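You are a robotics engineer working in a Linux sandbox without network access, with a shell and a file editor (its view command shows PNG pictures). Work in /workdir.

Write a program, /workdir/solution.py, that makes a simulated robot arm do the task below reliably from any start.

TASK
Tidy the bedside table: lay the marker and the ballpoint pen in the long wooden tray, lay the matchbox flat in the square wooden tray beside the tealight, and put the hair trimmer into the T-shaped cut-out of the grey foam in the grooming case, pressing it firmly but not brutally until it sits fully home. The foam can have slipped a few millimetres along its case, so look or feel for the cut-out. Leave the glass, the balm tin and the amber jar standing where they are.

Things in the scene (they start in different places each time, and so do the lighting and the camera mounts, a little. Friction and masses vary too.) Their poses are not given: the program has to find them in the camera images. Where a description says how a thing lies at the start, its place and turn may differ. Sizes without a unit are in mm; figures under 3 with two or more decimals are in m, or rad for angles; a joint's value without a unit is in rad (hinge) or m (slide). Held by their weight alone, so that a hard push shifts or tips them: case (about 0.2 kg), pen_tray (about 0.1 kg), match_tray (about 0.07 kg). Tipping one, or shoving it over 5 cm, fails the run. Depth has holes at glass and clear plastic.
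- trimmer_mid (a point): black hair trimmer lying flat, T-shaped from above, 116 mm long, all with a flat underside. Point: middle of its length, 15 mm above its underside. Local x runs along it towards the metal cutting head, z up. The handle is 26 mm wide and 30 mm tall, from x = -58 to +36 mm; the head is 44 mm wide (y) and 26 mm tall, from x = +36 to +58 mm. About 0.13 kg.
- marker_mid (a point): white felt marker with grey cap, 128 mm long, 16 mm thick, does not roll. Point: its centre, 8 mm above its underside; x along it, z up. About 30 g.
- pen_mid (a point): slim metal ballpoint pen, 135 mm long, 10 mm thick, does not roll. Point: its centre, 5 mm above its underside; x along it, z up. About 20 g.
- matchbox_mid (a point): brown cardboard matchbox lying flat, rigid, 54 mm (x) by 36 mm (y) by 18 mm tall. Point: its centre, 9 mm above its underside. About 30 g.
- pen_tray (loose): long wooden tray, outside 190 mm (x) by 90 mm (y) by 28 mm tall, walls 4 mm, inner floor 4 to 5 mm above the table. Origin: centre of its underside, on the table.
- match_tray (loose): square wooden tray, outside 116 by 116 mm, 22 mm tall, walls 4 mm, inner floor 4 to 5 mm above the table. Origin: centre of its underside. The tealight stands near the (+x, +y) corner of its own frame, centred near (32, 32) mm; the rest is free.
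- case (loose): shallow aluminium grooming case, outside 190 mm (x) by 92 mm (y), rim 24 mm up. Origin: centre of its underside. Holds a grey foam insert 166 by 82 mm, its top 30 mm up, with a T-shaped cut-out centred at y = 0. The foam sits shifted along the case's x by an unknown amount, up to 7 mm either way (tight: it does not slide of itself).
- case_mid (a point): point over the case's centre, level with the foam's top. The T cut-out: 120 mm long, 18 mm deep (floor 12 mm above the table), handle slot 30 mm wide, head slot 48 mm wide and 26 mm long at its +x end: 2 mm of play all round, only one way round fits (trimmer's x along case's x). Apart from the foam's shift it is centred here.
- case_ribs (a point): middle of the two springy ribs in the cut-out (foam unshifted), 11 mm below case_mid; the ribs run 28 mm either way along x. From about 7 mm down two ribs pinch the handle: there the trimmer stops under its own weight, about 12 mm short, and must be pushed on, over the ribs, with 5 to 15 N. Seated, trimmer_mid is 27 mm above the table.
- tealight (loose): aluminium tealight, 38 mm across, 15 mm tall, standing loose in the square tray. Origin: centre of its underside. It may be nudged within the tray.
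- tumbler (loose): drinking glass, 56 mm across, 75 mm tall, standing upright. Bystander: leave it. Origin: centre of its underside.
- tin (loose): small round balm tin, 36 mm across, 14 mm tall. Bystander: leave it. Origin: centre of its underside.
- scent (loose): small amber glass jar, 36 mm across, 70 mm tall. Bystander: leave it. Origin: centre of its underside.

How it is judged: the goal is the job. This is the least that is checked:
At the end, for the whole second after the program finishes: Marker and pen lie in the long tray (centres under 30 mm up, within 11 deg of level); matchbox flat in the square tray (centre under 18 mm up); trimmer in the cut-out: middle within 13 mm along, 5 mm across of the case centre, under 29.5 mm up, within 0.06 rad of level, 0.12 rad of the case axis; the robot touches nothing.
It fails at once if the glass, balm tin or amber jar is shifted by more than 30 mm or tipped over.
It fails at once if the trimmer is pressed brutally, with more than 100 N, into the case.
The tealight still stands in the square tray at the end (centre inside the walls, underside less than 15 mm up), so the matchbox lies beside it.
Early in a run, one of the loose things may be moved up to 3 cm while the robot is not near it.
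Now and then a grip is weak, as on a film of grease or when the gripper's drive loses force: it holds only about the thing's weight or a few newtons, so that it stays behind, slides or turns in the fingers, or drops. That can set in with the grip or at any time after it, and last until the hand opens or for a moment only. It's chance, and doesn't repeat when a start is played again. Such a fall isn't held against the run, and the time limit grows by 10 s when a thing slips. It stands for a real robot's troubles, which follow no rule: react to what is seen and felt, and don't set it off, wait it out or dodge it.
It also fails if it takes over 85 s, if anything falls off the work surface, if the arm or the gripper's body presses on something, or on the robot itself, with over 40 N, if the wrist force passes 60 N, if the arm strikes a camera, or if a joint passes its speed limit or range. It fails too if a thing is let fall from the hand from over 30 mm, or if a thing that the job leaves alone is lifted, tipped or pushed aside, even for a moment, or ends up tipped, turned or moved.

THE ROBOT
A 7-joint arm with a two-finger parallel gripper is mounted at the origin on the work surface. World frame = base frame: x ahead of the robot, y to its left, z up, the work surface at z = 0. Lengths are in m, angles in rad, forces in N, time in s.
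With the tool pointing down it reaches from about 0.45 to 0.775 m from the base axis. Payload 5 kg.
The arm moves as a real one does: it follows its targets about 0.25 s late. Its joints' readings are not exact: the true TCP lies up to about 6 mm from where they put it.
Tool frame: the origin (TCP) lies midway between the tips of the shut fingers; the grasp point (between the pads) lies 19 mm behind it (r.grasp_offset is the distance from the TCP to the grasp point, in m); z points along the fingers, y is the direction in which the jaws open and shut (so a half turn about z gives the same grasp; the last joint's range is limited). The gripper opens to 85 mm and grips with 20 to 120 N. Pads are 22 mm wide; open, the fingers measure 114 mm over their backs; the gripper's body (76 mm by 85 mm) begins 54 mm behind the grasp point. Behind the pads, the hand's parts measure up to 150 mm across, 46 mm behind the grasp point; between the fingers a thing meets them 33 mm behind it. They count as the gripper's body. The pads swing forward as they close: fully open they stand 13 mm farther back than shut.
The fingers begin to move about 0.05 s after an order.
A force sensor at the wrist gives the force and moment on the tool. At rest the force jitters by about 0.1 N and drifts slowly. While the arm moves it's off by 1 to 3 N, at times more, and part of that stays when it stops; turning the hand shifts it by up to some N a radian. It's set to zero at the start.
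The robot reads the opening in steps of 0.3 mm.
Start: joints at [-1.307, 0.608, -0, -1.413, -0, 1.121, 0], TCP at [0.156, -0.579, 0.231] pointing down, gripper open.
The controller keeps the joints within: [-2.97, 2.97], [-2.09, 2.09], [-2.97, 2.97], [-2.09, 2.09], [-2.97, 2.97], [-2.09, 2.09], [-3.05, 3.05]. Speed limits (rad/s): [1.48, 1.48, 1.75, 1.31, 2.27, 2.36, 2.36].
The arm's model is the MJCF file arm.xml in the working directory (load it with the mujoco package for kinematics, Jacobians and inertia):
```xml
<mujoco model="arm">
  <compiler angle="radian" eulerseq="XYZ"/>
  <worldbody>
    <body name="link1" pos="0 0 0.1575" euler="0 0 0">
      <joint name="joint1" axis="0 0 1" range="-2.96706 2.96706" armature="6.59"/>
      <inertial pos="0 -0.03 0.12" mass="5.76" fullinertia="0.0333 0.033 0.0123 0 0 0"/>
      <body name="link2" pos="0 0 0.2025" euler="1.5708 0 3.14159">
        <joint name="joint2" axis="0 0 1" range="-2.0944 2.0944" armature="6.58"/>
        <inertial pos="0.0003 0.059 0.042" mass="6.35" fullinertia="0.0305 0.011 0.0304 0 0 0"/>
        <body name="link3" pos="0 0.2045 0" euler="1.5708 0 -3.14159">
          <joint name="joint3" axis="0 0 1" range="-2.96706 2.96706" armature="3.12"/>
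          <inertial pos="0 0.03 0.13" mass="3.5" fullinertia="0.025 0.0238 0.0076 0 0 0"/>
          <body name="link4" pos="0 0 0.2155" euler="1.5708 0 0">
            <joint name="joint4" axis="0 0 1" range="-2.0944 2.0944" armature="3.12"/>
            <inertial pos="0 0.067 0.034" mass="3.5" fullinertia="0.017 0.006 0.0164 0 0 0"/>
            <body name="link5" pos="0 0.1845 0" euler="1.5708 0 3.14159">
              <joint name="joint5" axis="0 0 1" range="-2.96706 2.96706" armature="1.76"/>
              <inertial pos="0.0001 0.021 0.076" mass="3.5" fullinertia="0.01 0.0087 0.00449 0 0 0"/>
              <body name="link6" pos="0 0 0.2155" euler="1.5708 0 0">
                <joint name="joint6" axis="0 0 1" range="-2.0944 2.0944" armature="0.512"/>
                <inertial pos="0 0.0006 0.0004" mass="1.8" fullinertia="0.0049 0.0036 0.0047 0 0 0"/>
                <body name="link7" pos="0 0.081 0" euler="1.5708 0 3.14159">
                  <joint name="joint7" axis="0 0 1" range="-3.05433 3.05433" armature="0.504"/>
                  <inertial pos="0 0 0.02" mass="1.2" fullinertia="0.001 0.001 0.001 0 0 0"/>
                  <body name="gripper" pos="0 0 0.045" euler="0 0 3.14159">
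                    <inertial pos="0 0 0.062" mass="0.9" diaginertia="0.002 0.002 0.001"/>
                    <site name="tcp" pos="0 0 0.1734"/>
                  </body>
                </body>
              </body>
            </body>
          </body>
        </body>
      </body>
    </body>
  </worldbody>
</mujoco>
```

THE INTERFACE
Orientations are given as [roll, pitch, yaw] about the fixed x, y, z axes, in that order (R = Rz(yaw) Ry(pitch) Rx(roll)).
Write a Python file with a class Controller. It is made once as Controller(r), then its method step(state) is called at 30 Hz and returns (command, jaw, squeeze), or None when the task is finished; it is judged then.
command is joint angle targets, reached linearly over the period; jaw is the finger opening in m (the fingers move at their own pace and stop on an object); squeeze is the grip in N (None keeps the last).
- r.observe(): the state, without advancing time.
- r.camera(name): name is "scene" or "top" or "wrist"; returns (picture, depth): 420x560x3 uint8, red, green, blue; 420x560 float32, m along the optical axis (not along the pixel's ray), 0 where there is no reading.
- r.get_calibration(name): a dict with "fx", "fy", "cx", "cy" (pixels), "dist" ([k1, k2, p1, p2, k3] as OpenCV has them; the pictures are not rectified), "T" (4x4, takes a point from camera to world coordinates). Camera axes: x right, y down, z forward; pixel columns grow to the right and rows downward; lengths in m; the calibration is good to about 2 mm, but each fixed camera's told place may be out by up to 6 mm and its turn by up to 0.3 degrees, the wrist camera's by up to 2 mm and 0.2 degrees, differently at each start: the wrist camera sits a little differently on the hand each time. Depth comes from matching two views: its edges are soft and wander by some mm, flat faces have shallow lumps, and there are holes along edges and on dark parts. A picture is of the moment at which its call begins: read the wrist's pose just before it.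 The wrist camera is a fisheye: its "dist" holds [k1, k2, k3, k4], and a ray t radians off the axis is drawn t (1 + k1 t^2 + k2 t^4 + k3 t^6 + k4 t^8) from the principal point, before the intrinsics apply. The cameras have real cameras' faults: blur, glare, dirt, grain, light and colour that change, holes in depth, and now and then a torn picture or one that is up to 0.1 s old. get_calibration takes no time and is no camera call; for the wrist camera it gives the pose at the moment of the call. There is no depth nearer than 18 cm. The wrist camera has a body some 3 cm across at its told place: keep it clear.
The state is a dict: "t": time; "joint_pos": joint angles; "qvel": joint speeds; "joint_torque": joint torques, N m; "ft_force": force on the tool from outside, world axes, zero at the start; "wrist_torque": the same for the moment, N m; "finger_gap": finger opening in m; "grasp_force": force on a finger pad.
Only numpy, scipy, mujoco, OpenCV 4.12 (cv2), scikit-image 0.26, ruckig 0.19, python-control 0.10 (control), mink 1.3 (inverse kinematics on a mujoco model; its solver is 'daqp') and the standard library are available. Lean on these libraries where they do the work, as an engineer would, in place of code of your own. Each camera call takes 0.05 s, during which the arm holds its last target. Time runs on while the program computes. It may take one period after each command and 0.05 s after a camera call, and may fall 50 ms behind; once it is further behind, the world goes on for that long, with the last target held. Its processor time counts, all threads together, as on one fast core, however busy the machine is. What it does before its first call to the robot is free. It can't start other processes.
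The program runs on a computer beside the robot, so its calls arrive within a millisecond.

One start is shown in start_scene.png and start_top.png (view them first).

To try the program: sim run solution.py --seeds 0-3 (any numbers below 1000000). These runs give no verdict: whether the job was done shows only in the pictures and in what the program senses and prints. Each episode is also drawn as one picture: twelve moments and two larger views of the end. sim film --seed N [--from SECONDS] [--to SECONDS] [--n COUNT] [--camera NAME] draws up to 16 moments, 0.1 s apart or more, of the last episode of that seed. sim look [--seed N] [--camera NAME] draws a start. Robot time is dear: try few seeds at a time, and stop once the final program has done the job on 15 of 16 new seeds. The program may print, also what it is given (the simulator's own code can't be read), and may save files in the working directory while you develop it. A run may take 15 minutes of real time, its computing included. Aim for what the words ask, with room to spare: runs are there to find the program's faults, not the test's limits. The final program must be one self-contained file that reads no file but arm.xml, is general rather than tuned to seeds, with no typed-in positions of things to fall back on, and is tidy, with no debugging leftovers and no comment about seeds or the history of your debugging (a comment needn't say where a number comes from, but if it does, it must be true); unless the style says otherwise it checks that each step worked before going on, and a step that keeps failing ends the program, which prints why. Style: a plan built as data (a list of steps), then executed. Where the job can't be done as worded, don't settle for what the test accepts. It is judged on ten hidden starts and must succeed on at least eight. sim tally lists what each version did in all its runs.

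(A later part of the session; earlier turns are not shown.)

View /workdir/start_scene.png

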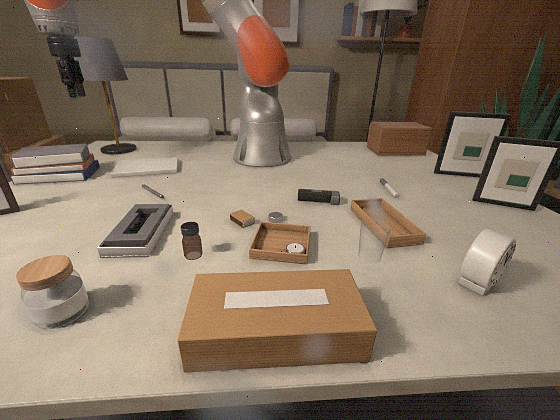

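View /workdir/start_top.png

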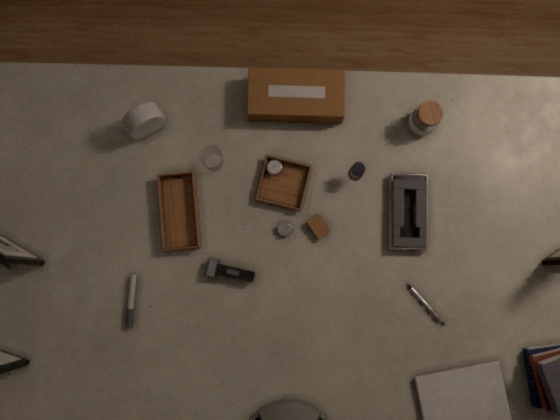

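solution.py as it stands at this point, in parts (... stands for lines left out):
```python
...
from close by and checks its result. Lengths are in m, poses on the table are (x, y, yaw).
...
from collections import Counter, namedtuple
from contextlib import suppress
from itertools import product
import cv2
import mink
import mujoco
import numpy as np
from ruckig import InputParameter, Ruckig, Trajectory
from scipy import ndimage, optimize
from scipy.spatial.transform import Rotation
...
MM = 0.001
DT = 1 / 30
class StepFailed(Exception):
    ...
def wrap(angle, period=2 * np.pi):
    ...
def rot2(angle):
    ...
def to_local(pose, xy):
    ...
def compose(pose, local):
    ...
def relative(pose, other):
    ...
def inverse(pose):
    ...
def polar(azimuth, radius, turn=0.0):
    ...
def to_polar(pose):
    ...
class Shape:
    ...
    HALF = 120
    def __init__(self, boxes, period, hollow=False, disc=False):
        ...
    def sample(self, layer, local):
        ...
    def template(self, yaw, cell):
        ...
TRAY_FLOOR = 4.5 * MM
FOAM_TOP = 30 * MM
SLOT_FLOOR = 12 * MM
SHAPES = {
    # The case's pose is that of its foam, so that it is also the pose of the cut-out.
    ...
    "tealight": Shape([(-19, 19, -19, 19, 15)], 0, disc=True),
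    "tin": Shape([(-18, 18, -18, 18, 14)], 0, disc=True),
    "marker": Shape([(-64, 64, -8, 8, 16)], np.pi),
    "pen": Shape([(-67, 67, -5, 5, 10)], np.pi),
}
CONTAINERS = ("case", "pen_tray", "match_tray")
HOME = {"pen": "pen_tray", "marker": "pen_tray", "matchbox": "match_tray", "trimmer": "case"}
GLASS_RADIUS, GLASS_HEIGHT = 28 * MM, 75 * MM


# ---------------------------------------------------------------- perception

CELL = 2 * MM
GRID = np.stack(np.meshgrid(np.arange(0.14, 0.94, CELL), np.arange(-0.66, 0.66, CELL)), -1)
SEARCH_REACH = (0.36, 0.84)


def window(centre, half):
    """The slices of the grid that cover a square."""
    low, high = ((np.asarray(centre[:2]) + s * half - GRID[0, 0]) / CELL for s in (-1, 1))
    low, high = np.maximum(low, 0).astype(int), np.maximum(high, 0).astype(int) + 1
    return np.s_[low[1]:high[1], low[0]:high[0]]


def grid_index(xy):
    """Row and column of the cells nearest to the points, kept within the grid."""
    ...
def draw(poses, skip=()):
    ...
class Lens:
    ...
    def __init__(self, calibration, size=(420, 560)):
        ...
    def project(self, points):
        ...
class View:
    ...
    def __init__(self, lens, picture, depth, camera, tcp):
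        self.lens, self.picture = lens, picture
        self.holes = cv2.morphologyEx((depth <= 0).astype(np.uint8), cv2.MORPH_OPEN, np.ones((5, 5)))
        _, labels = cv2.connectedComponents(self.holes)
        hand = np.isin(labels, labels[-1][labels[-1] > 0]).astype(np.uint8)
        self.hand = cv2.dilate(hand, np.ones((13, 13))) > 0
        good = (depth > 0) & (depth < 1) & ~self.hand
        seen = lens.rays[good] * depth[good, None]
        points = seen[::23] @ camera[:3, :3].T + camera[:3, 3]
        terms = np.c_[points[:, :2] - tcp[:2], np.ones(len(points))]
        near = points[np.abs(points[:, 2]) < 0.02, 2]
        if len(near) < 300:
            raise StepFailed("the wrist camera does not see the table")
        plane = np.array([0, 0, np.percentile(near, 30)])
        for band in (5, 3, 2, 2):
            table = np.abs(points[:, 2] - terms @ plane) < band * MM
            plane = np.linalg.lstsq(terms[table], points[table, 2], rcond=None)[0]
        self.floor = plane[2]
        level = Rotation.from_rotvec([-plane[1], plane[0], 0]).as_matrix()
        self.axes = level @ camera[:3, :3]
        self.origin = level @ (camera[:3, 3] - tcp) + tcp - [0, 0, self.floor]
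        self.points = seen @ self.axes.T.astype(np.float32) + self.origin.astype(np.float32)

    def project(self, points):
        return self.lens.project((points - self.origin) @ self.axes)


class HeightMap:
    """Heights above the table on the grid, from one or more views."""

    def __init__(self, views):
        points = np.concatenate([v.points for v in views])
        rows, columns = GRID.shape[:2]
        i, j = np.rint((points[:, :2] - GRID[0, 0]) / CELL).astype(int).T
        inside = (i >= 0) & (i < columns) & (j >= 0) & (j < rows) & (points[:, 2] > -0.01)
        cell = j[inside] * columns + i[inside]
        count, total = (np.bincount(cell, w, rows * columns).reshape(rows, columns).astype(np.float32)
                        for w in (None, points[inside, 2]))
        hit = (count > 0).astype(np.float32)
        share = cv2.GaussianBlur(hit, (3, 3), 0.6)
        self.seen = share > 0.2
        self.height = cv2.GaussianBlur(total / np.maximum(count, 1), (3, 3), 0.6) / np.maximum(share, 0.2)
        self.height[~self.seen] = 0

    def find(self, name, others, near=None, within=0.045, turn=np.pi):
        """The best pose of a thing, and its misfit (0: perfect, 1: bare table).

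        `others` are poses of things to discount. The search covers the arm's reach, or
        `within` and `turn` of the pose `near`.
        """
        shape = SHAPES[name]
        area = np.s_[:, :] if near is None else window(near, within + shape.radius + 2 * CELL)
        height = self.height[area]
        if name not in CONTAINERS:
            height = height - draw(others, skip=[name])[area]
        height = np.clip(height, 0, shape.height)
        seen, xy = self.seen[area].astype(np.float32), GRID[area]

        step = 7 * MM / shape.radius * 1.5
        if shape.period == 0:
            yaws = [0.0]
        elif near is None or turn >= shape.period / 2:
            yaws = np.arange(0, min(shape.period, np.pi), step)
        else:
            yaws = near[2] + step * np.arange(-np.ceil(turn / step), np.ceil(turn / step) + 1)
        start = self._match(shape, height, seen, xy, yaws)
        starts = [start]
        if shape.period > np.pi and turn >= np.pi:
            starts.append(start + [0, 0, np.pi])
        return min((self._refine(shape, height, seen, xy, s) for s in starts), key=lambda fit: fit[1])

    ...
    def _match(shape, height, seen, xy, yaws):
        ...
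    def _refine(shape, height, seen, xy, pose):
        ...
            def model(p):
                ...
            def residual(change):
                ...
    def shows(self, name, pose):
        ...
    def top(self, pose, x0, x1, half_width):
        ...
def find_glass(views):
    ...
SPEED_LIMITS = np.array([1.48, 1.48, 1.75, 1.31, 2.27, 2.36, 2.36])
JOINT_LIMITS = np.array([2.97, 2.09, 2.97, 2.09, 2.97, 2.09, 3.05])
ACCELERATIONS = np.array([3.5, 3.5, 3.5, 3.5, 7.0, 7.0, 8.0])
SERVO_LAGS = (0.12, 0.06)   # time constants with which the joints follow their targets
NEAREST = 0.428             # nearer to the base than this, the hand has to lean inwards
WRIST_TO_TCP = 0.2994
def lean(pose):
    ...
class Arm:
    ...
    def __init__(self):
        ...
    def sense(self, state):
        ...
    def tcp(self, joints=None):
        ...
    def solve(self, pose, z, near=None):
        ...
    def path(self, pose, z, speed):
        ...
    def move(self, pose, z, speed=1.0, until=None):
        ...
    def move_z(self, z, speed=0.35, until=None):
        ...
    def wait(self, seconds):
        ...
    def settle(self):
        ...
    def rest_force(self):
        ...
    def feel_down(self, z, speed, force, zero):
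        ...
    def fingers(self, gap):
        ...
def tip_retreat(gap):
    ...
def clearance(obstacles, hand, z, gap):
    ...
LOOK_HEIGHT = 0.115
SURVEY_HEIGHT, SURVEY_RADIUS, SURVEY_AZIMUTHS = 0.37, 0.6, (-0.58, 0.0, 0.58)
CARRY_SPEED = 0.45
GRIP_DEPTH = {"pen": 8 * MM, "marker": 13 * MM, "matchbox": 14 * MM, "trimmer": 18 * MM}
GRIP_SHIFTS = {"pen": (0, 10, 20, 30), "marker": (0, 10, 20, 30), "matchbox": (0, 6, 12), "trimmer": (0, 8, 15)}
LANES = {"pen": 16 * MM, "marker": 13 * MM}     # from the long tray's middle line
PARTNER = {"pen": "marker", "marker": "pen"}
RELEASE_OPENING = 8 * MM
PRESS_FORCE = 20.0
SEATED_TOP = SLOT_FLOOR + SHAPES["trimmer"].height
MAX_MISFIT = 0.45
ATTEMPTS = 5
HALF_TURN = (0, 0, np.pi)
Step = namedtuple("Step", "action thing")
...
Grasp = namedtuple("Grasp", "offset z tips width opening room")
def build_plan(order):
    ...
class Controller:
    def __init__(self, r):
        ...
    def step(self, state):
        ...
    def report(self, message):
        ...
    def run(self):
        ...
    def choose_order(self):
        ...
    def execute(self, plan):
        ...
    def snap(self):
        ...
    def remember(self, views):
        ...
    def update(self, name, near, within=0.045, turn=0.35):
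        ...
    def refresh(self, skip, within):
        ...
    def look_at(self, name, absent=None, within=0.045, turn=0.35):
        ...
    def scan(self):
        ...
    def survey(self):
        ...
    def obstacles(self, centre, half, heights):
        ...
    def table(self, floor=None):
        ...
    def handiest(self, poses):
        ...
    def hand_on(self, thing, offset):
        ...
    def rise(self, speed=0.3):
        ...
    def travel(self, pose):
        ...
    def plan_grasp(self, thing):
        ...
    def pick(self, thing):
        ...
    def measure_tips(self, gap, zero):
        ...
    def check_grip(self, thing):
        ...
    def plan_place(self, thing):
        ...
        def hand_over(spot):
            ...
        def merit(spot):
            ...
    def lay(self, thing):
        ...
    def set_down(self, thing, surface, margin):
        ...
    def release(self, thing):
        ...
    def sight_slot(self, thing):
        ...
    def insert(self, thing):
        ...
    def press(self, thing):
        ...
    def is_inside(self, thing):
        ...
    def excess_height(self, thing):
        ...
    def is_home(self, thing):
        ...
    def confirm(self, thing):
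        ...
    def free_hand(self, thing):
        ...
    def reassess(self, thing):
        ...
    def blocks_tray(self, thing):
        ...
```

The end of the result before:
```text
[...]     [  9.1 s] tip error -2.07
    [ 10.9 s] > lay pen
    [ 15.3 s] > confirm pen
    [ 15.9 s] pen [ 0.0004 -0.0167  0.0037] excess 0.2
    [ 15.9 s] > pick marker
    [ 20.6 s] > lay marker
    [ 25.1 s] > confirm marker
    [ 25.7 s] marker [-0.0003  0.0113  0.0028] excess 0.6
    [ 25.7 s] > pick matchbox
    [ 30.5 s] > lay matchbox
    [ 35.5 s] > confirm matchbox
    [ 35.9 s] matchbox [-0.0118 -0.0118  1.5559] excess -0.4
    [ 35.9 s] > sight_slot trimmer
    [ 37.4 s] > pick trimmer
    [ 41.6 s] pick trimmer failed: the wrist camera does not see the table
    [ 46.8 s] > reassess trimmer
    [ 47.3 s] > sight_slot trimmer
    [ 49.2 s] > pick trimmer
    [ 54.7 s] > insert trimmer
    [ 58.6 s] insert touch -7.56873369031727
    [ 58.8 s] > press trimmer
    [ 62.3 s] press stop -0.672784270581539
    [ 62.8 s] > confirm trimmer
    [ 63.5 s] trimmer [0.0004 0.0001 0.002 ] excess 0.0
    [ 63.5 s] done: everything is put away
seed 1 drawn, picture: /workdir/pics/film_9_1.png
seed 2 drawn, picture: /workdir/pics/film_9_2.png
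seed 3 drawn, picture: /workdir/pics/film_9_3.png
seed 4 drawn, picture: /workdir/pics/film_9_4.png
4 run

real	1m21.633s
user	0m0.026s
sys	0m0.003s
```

```bash
cd /workdir; cat > lib.py <<'E'
import pickle,glob,sys
from solution import *
np.set_printoptions(precision=4,suppress=True,linewidth=170)
arm=Arm();lens=None
def load(run,pred=lambda c:True):
    global lens
    for f in sorted(glob.glob(f'data/r{run:03d}/v*.pkl')):
        name,st,k,rgb,dep,poses,cur,grasp=pickle.load(open(f,'rb'))
        if not pred(cur): continue
        lens=lens or Lens(k)
        p,z=arm.tcp(st['joint_pos'])
        try: v=View(lens,rgb,dep,k['T'],np.r_[p[:2],z])
        except StepFailed: continue
        v.cur,v.poses,v.grasp,v.t,v.hand_pose,v.z,v.f=cur,poses,grasp and Grasp(*grasp),st['t'],p,z,f[5:-4]
        yield v
def rect(v,pose,z,hx=100,hy=55,k=3):
    x,y=np.mgrid[-hx:hx:1/k,-hy:hy:1/k]*MM
    P=np.dstack([np.dstack([x,y])@rot2(pose[2]).T+pose[:2],np.full(x.shape,z)])
    return cv2.remap(v.picture[...,::-1],v.project(P).astype(np.float32),None,cv2.INTER_CUBIC)
def ticks(im,pts,hx=100,hy=55,k=3):
    for (x0,y0),(x1,y1) in zip(pts,pts[1:]+pts[:1]):
        for t in np.linspace(0,1,int(np.hypot(x1-x0,y1-y0)/4)+2): im[int((x0+t*(x1-x0)+hx)*k),int((y0+t*(y1-y0)+hy)*k)]=(0,0,255)
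SL=[(-60,-15),(34,-15),(34,-24),(60,-24),(60,24),(34,24),(34,15),(-60,15)]
TR=[(-58,-13),(36,-13),(36,13),(-58,13)]
def grid(ims,n):
    while len(ims)%n: ims.append(ims[0]*0)
    cv2.imwrite('m.png',np.vstack([np.hstack(ims[i:i+n]) for i in range(0,len(ims),n)]))
E
cat > t2.py <<'E'
from lib import *
A=[];B=[];C=[]
for r in range(5):
    vs=list(load(r,lambda c:'trimmer' in c))
    v=[v for v in vs if 'sight' in v.cur][0];p,m=HeightMap([v]).find('case',v.poses,v.poses['case'],turn=.3)
    im=rect(v,p,.03);ticks(im,SL);A.append(im)
    for L,c in((B,'pick'),(C,'insert')):
        w=[v for v in vs if c in v.cur and v.grasp and v.z>.1]
        if not w: L.append(im*0);continue
        v=w[0] if c=='insert' else w[-1 if r!=2 else 0]
        p=compose(v.hand_pose,inverse(v.grasp.offset));im=rect(v,p,v.z-v.floor-v.grasp.tips+.03);ticks(im,TR);cv2.putText(im,v.f,(5,15),0,.5,(0,255,255));L.append(im)
grid(A+B+C,5)
E
python t2.py
```

View /workdir/m.png

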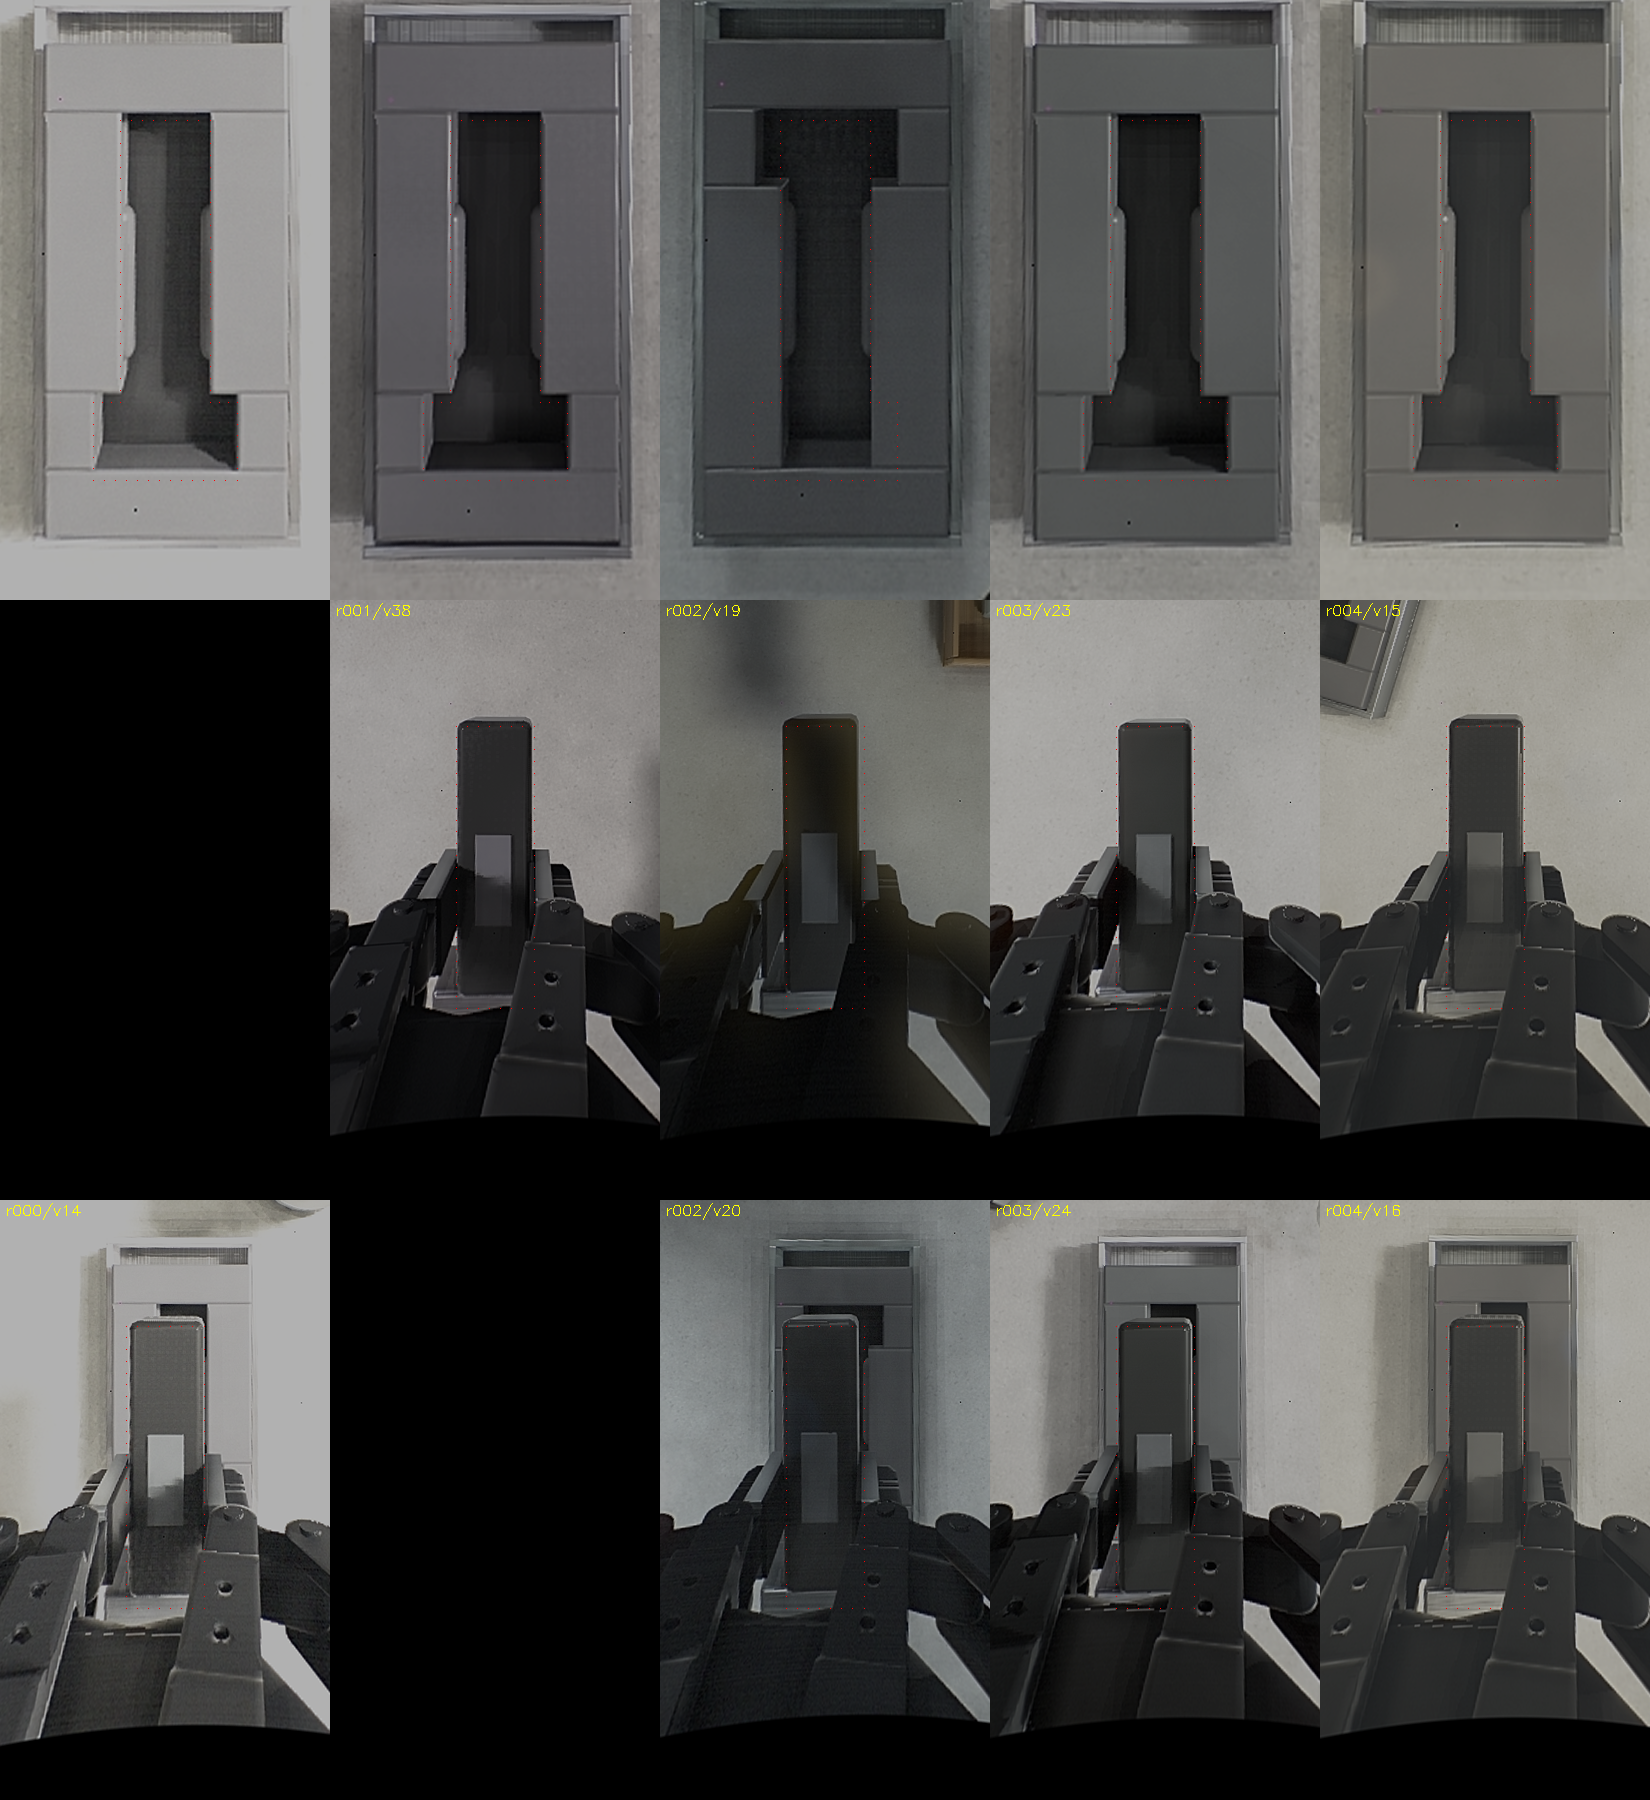

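```bash
cd /workdir; cat > t3.py <<'E'
from lib import *
TE={0:.67,1:-.06,2:-.88,3:-2.07,4:-1.67}
for r in range(5):
  for v in load(r,lambda c:'trimmer' in c and ('pick' in c or 'insert' in c)):
    if v.z<.1: continue
    if v.grasp: p=compose(v.hand_pose,inverse(v.grasp.offset));z=v.z-v.floor+TE[r]*MM-v.grasp.tips+.03
    else: p,_=HeightMap([v]).find('trimmer',v.poses,v.poses['trimmer']);z=.03
    g=np.log(rect(v,p,z,k=5).mean(2)+10)
    def pk(prof,off,a,b,s):
        d=s*ndimage.gaussian_filter1d(prof,1.5,order=1)*5;i=int((a+off)*5);j=int((b+off)*5);k=i+d[i:j].argmax();return k/5-off,d[k]
    px=g[:,(55-5)*5:(55+3)*5].mean(1);py=g[(100-53)*5:(100-25)*5].mean(0);pp=g[(100-19)*5:(100+3)*5].mean(0)
    e=np.array([pk(px,100,-66,-52,-1),pk(px,100,-28,-14,1),pk(px,100,3,14,-1),pk(px,100,24,40,1),pk(py,55,-18,-8,-1),pk(py,55,8,18,1),pk(pp,55,-10,-2,1),pk(pp,55,2,9,-1)])
    print(v.f,v.cur[:4],'held' if v.grasp else 'tabl',e[0,0].round(1),(e[1:4,0]-e[0,0]-58).round(1),'y',e[4:6,0].mean().round(1),e[6:,0].mean().round(1),'w',np.diff(e[4:,0])[::2].round(1),e[:,1].round(2))
vs=list(load(2))
H=HeightMap(vs[:3]);p,m=H.find('case',{});print(p,m)
out=[]
for H in (H,HeightMap([[v for v in vs if 'sight' in v.cur][0]])):
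  sh=SHAPES['case']
  for f in (0,np.pi): print(H._refine(sh,np.clip(H.height,0,.03),H.seen.astype('f'),GRID,p+[0,0,f]))
  a=window(p,.12);im=cv2.applyColorMap(np.clip((H.height[a]+.005)/.045*255,0,255).astype(np.uint8),cv2.COLORMAP_TURBO);im[~H.seen[a]]=0;out.append(cv2.resize(im,None,fx=4,fy=4,interpolation=0))
grid(out,2)
E
python t3.py
```

View /workdir/m.png

```text
r000/v13 pick tabl -59.6 [-20.4  10.   35.2] y 0.9 0.4 w [24.6 12. ] [0.92 0.96 0.73 0.53 0.92 0.78 0.69 0.73]
r000/v14 inse held -65.6 [-14.6  15.6  38.4] y 1.2 0.2 w [25.6 12. ] [1.34 0.85 0.79 0.86 1.19 0.76 1.01 1.01]
r001/v13 pick tabl -60.2 [-20.2  10.2  34.8] y 0.7 0.4 w [24.6 12. ] [0.92 1.08 0.68 0.59 0.88 0.93 0.9  0.74]
r001/v17 pick held -59.6 [-20.   10.4  33.6] y -0.3 -0.8 w [24.6 12. ] [1.15 0.8  0.39 0.95 1.27 1.74 1.12 1.02]
r001/v20 pick tabl -60.2 [-20.2  10.   34.8] y 0.7 0.5 w [24.6 11.8] [0.72 1.03 0.74 0.69 1.11 0.96 0.79 0.69]
r001/v24 pick held -59.6 [-20.2  10.4  33.4] y -0.3 -0.8 w [24.6 12. ] [1.19 0.98 0.39 0.87 1.26 1.88 1.15 1.09]
r001/v27 pick tabl -60.2 [-20.2  10.2  35.2] y 0.8 0.7 w [24.4 12.2] [0.96 1.13 0.89 0.42 1.08 1.07 1.02 0.8 ]
r001/v31 pick held -59.6 [-20.2  10.4  33.4] y -0.3 -0.8 w [24.6 12. ] [1.21 1.   0.45 0.87 1.13 1.92 1.16 1.09]
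r001/v34 pick tabl -60.2 [-20.2  10.2  35.2] y 0.6 0.5 w [24.4 12.2] [1.1  1.13 0.77 0.63 1.08 0.83 1.02 0.89]
r001/v38 pick held -59.8 [-20.   10.4  33.4] y -0.3 -0.8 w [24.6 12. ] [1.19 1.06 0.36 0.78 1.26 1.82 1.15 1.03]
r002/v13 pick tabl -59.8 [-20.   10.   35.2] y 1.2 0.7 w [24.8 12.2] [0.81 0.73 0.5  0.72 0.64 0.98 0.55 0.55]
r002/v17 pick tabl -60.0 [-19.6  10.4  35.4] y 1.0 0.6 w [24.8 12. ] [0.86 0.52 0.79 0.71 0.63 1.13 0.56 0.55]
r002/v19 pick held -60.6 [-19.6  10.8  33.6] y -1.9 -2.1 w [25.  12.2] [0.77 0.67 0.63 1.02 1.3  0.82 0.66 0.75]
r002/v20 inse held -65.0 [-15.4  15.   37.8] y -1.9 -2.1 w [24.6 12.2] [0.98 0.95 0.44 1.02 0.88 1.27 0.67 0.64]
r002/v21 inse held -60.4 [-20.   10.4  33.2] y -1.9 -2.1 w [25.  12.2] [0.99 1.05 0.53 1.05 1.54 1.17 0.82 0.74]
r002/v24 pick tabl -60.2 [-20.8   9.6  34. ] y 0.8 0.6 w [24.4 12. ] [0.92 0.76 0.57 0.55 1.11 0.88 0.65 0.67]
r002/v28 pick held -59.8 [-20.   10.4  33.6] y -2.0 -2.2 w [24.8 12. ] [1.   0.91 0.74 0.85 1.37 1.34 0.82 0.84]
r002/v31 pick tabl -59.8 [-20.6   9.8  34.2] y 1.1 0.6 w [24.6 12. ] [1.19 0.95 0.64 1.24 1.05 0.96 0.6  0.58]
r002/v35 pick held -59.4 [-20.   10.4  33.6] y -2.1 -2.1 w [24.6 12.2] [1.11 0.93 0.6  0.7  1.16 1.33 0.73 0.81]
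r002/v38 pick tabl -59.8 [-20.6  10.   34.2] y 0.9 0.6 w [24.6 12.4] [1.49 0.76 0.54 1.17 1.04 1.18 0.54 0.53]
r002/v42 pick held -59.2 [-20.2  10.2  33.6] y -2.0 -2.2 w [24.8 12. ] [1.05 0.84 0.72 0.78 1.39 1.36 0.77 0.82]
r003/v13 pick tabl -60.0 [-20.4   9.8  34.2] y 0.7 0.5 w [24.6 12.2] [0.72 0.59 0.52 0.73 1.17 1.41 0.65 0.62]
r003/v17 pick held -59.4 [-20.2  10.   33.2] y -0.3 -0.8 w [24.6 12. ] [1.04 0.69 0.39 1.18 1.37 1.71 0.9  1.16]
r003/v20 pick tabl -59.8 [-20.4   9.8  35. ] y 0.9 0.5 w [24.6 11.8] [1.12 0.7  0.53 0.76 1.1  1.08 0.64 0.79]
r003/v23 pick held -59.2 [-20.2  10.2  33.2] y -0.4 -0.8 w [24.8 12. ] [1.   0.62 0.49 0.85 1.34 1.66 0.88 1.16]
r003/v24 inse held -65.4 [-14.   16.4  45.2] y -0.5 -0.6 w [24.2 12. ] [1.14 0.82 0.58 1.   1.36 0.78 0.96 0.84]
r004/v13 pick tabl -59.8 [-20.2  10.   34.2] y 0.4 0.9 w [22.8 12.2] [0.59 0.55 0.55 0.29 0.96 0.71 0.59 1.04]
r004/v15 pick held -60.4 [-19.8  10.8  34. ] y 0.1 -0.3 w [25.  12.2] [0.85 0.65 0.34 0.87 1.49 0.93 0.59 0.71]
r004/v16 inse held -60.2 [-20.   10.6  34. ] y -0.1 -0.3 w [24.6 12.2] [0.69 0.69 0.33 0.84 0.88 0.47 0.68 0.66]
[0.586  0.3187 3.3576] 0.027783097731621714
(array([0.586 , 0.3187, 3.3577]), np.float64(0.02772571750244222))
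(array([0.5859, 0.3186, 6.5001]), np.float64(0.044177907883641815))
(array([0.5934, 0.3173, 3.354 ]), np.float64(0.057875754063668225))
(array([0.5941, 0.3174, 6.4961]), np.float64(0.07601881490101654))
```

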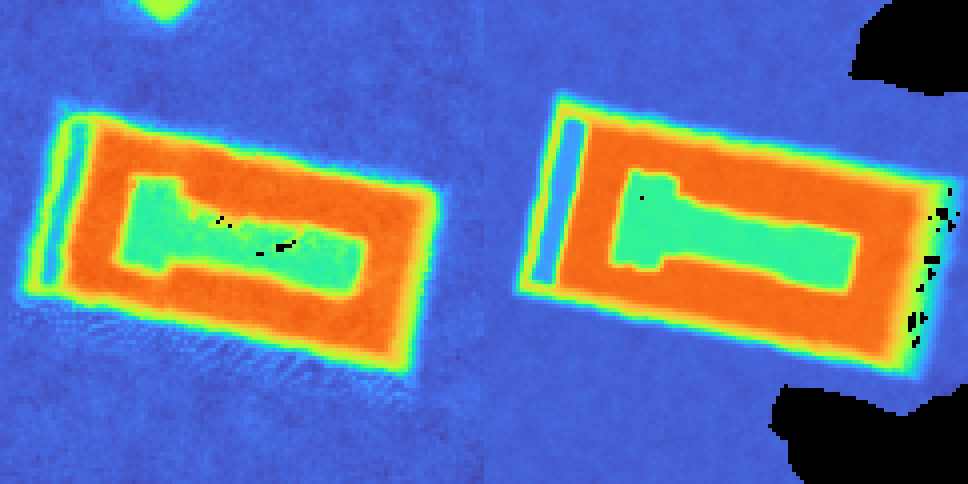

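```bash
cd /workdir; cat > t4.py <<'E'
from lib import *
for v in list(load(2))[3:20]: print(v.f,v.cur,v.poses['case'],v.hand_pose)
vs=list(load(2));H=HeightMap(vs[:3]);print(H.find('case',{},None,0.045,0.35))
E
python t4.py
```

```text
r002/v03 pick pen [0.5859 0.3186 0.2169] [ 0.4447 -0.0113 -1.2248]
r002/v04 lay pen [0.5859 0.3186 0.2169] [ 0.5415 -0.4086 -0.2973]
r002/v05 confirm pen [0.5859 0.3186 0.2169] [ 0.5441 -0.4073 -0.3016]
r002/v06 pick marker [0.5859 0.3186 0.2169] [ 0.403   0.1934 -0.5939]
r002/v07 lay marker [0.5859 0.3186 0.2169] [ 0.5516 -0.3782 -0.3025]
r002/v08 confirm marker [0.5859 0.3186 0.2169] [ 0.5523 -0.3807 -0.2954]
r002/v09 pick matchbox [0.5859 0.3186 0.2169] [ 0.5566  0.1805 -0.8677]
r002/v10 lay matchbox [0.5859 0.3186 0.2169] [ 0.6167 -0.0216 -0.1817]
r002/v11 confirm matchbox [0.5859 0.3186 0.2169] [ 0.6165 -0.0217 -0.1826]
r002/v12 sight_slot trimmer [0.5859 0.3186 0.2169] [ 0.5859  0.3186 -2.9245]
r002/v13 pick trimmer [0.5946 0.3175 0.213 ] [ 0.4036 -0.2355 -0.3156]
r002/v14 pick trimmer [0.5946 0.3175 0.213 ] [ 0.4049 -0.2357 -0.2892]
r002/v15 reassess trimmer [0.5946 0.3175 0.213 ] [ 0.4048 -0.2356 -0.2892]
r002/v16 sight_slot trimmer [0.5946 0.3175 0.213 ] [ 0.5946  0.3175 -2.9284]
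r002/v17 pick trimmer [0.5946 0.3176 0.2114] [ 0.4053 -0.233  -0.2856]
r002/v18 pick trimmer [0.5946 0.3176 0.2114] [ 0.4057 -0.2332 -0.287 ]
r002/v19 pick trimmer [0.5946 0.3176 0.2114] [ 0.4055 -0.2331 -0.287 ]
(array([0.5859, 0.3186, 0.2169]), np.float64(0.04430236826516178))
```

```bash
cd /workdir; cat > ed.py <<'E'
s=open('solution.py').read()
def rep(a,b):
    global s
    assert s.count(a)==1,(s.count(a),a)
    s=s.replace(a,b)
def between(a,b,new):
    global s
    i=s.index(a); j=s.index(b,i) if b else len(s)
    s=s[:i]+new+s[j:]
def save(): open('solution.py','w').write(s)
E
python - <<'E'
from ed import *
rep("if shape.period > np.pi and turn >= np.pi:","if shape.period > np.pi and (near is None or turn >= np.pi):")
rep("        self.lens, self.picture = lens, picture\n","        self.lens, self.brightness = lens, np.log(picture.mean(2, dtype=np.float32) + 10)\n")
rep('''        return self.lens.project((points - self.origin) @ self.axes)
''','''        return self.lens.project((points - self.origin) @ self.axes)

    def edge_shift(self, pose, z, edges, reach):
        """How far parallel edges at height z appear from their places, and their mean contrast there."""
        shifts = np.arange(-reach, reach, 0.2 * MM)
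        contrasts = []
        for edge in edges:
            local = np.stack(np.meshgrid(edge.at * MM + shifts, np.arange(edge.start, edge.stop, 0.5) * MM), -1)
            xy = (local[..., ::-1] if edge.axis else local) @ rot2(pose[2]).T + pose[:2]
            pixels = self.project(np.dstack([xy, np.full(xy.shape[:2], z)])).astype(np.float32)
            profile = cv2.remap(self.brightness, pixels, None, cv2.INTER_LINEAR).mean(0)
            contrasts.append(np.maximum(5 * edge.sign * ndimage.gaussian_filter1d(profile, 2, order=1), 0))
        agreement = np.sqrt(contrasts).mean(0)
        return shifts[np.argmax(agreement)], agreement.max() ** 2

    def align(self, pose, z, edges):
        """The pose shifted so that the edges lie on the picture's, and the weaker direction's contrast."""
        contrast = np.zeros(2)
        for axis, reach in ((1, 5 * MM), (0, 8 * MM), (1, 4 * MM), (0, 4 * MM)):
            shift, contrast[axis] = self.edge_shift(pose, z, [e for e in edges if e.axis == axis], reach)
            pose = compose(pose, shift * np.eye(3)[axis])
        return pose, contrast.min()
''')
rep('''GLASS_RADIUS, GLASS_HEIGHT = 28 * MM, 75 * MM
''','''GLASS_RADIUS, GLASS_HEIGHT = 28 * MM, 75 * MM

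# A straight edge in a thing's top, in mm: it crosses `axis` (0: x, 1: y) at `at`, runs from
# `start` to `stop` along the other axis, and has its brighter side towards `sign`.
Edge = namedtuple("Edge", "axis at start stop sign")
# The cut-out's edges whose walls the camera cannot see from over the tail end, on the +y side.
SLOT_EDGES = [Edge(0, -60, -10, 12, -1), Edge(0, 34, 17, 22, -1), Edge(0, 34, -21, -17, -1),
              Edge(1, 15, -55, -45, 1), Edge(1, 15, -45, -34, 1), Edge(1, 24, 39, 52, 1)]
# The trimmer's black handle, and the grey switch plate on it.
TRIMMER_TAIL, TRIMMER_NECK = Edge(0, -58, -7, 7, -1), Edge(0, 33.6, -7, 2, 1)
TRIMMER_EDGES = [TRIMMER_TAIL, TRIMMER_NECK, Edge(1, -12.3, -52, -25, -1), Edge(1, 12.3, -52, -25, 1),
                 Edge(0, -20, -4, 4, 1), Edge(0, 10.3, -4, 4, -1), Edge(1, -6, -17, 5, 1), Edge(1, 6, -17, 5, -1)]
''')
save()
E
sed -i 's/        v.cur,v.poses/        v.picture=rgb\n        v.cur,v.poses/' lib.py
cat > t5.py <<'E'
from lib import *
TE={0:.67,1:-.06,2:-.88,3:-2.07,4:-1.67}
ims=[]
for r in range(5):
  for v in load(r,lambda c:'trimmer' in c):
    if v.z<.1: continue
    if 'sight' in v.cur and r!=2:
        p,m=HeightMap([v]).find('case',v.poses,v.poses['case']);q,c=v.align(p,.03,SLOT_EDGES)
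        print(v.f,'slot',q,relative(p,q)*1e3,round(c,2),to_local(q,v.origin[:2]),np.array([v.edge_shift(q,.03,[e],.003) for e in SLOT_EDGES]).T*[[1e3],[1]])
        if v.f[-3:]=='v12': im=rect(v,q,.03);ticks(im,SL);ims.append(im)
    if v.grasp:
        p=compose(v.hand_pose,inverse(v.grasp.offset));z=v.z-v.floor+TE[r]*MM-v.grasp.tips+.03
        q,c=v.align(p,z,TRIMMER_EDGES);print(v.f,v.cur[:4],relative(p,q)*1e3,round(c,2),np.array([v.edge_shift(q,z,[TRIMMER_TAIL],.002),v.edge_shift(q,z,[TRIMMER_NECK],.005)]).ravel()*[1e3,1,1e3,1])
grid(ims,4)
E
python t5.py
```

View /workdir/m.png

```text
r000/v12 slot [ 0.6435 -0.2043  2.8465] [-2.8 -0.   0. ] 0.85 [-0.0709  0.0135] [[ 0.2     0.     -0.2     0.      0.     -0.2   ]
 [ 1.0828  1.2229  0.4852  1.1078  1.0231  0.6509]]
r000/v14 inse [-2.2  0.2  0. ] 0.39 [ 0.4     0.628  -0.4     0.6229]
r001/v12 slot [0.6604 0.2339 3.074 ] [-2.8 -0.   0. ] 0.65 [-0.0705  0.0134] [[ 0.      0.2    -0.4     0.      0.     -0.2   ]
 [ 1.1567  1.1694  0.5896  0.6365  0.6192  0.6951]]
r001/v17 pick [-1.6 -0.6  0. ] 0.58 [0.     0.8058 0.2    0.7539]
r001/v19 slot [0.66   0.2338 3.0749] [-3.2 -0.   0. ] 0.59 [-0.067   0.0121] [[ 0.      0.2    -0.2     0.2     0.2    -0.6   ]
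 [ 1.1909  1.219   0.4368  0.6307  0.6054  0.6469]]
r001/v24 pick [-1.6 -0.6  0. ] 0.58 [ 0.      0.8109 -0.      0.6274]
r001/v26 slot [0.6593 0.2339 3.0739] [-3.4  0.   0. ] 0.6 [-0.0669  0.0121] [[ 0.      0.2    -0.4     0.      0.     -0.6   ]
 [ 1.0619  1.0817  0.5618  0.6129  0.5904  0.6458]]
r001/v31 pick [-1.6 -0.6  0. ] 0.6 [ 0.      0.8596 -0.2     0.6038]
r001/v33 slot [0.6588 0.234  3.0743] [-2.8 -0.   0. ] 0.59 [-0.0663  0.0123] [[ 0.      0.      0.      0.2     0.2    -0.6   ]
 [ 1.1171  1.243   0.4836  0.6232  0.5994  0.6349]]
r001/v38 pick [-1.8 -0.6  0. ] 0.57 [ 0.      0.8269 -0.2     0.5719]
r001/v40 slot [0.6582 0.234  3.074 ] [-2.6  0.   0. ] 0.6 [-0.067   0.0121] [[ 0.      0.     -0.4     0.2     0.2    -0.6   ]
 [ 1.1305  1.1627  0.4657  0.6214  0.6052  0.6711]]
r002/v19 pick [-2.4 -2.   0. ] 0.52 [-0.2     0.6202 -0.2     0.6957]
r002/v20 inse [-2.4 -2.   0. ] 0.5 [ 0.      0.5511 -0.2     0.6215]
r002/v21 inse [-2.4 -2.   0. ] 0.58 [ 0.      0.6999 -0.2     0.6527]
r002/v28 pick [-1.8 -2.   0. ] 0.61 [0.     0.7432 0.2    0.5793]
r002/v35 pick [-1.4 -2.2  0. ] 0.57 [0.     0.8231 0.2    0.4659]
r002/v42 pick [-1.2 -2.   0. ] 0.58 [-0.2     0.7602  0.2     0.5235]
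r003/v12 slot [0.6531 0.299  2.8852] [-2.4 -0.2  0. ] 0.66 [-0.0681  0.0129] [[ 0.      0.2     0.      0.2     0.     -0.4   ]
 [ 1.2745  1.0083  0.5239  0.7003  0.5894  0.782 ]]
r003/v17 pick [-1.6 -0.6  0. ] 0.57 [ 0.2     0.7785 -0.      0.8643]
r003/v19 slot [0.6537 0.2987 2.8852] [-2.2 -0.2  0. ] 0.68 [-0.0661  0.0122] [[ 0.      0.      0.      0.      0.2    -0.4   ]
 [ 1.1856  1.1679  0.4516  0.7109  0.6656  0.7541]]
r003/v23 pick [-1.2 -0.6  0. ] 0.54 [ 0.      0.7533 -0.2     0.6723]
r003/v24 inse [-1.2 -0.6  0. ] 0.54 [ 0.      0.5548 -0.      0.6745]
r004/v12 slot [0.5501 0.3909 2.8914] [-2.6 -0.   0. ] 0.43 [-0.0666  0.0132] [[-0.4     0.2     0.      0.      0.     -0.2   ]
 [ 0.6356  0.7227  0.3981  0.4749  0.4681  0.3623]]
r004/v15 pick [-2. -0.  0.] 0.42 [-0.4     0.6243  0.2     0.577 ]
r004/v16 inse [-2.  -0.2  0. ] 0.39 [-0.2     0.4726  0.4     0.6659]
```

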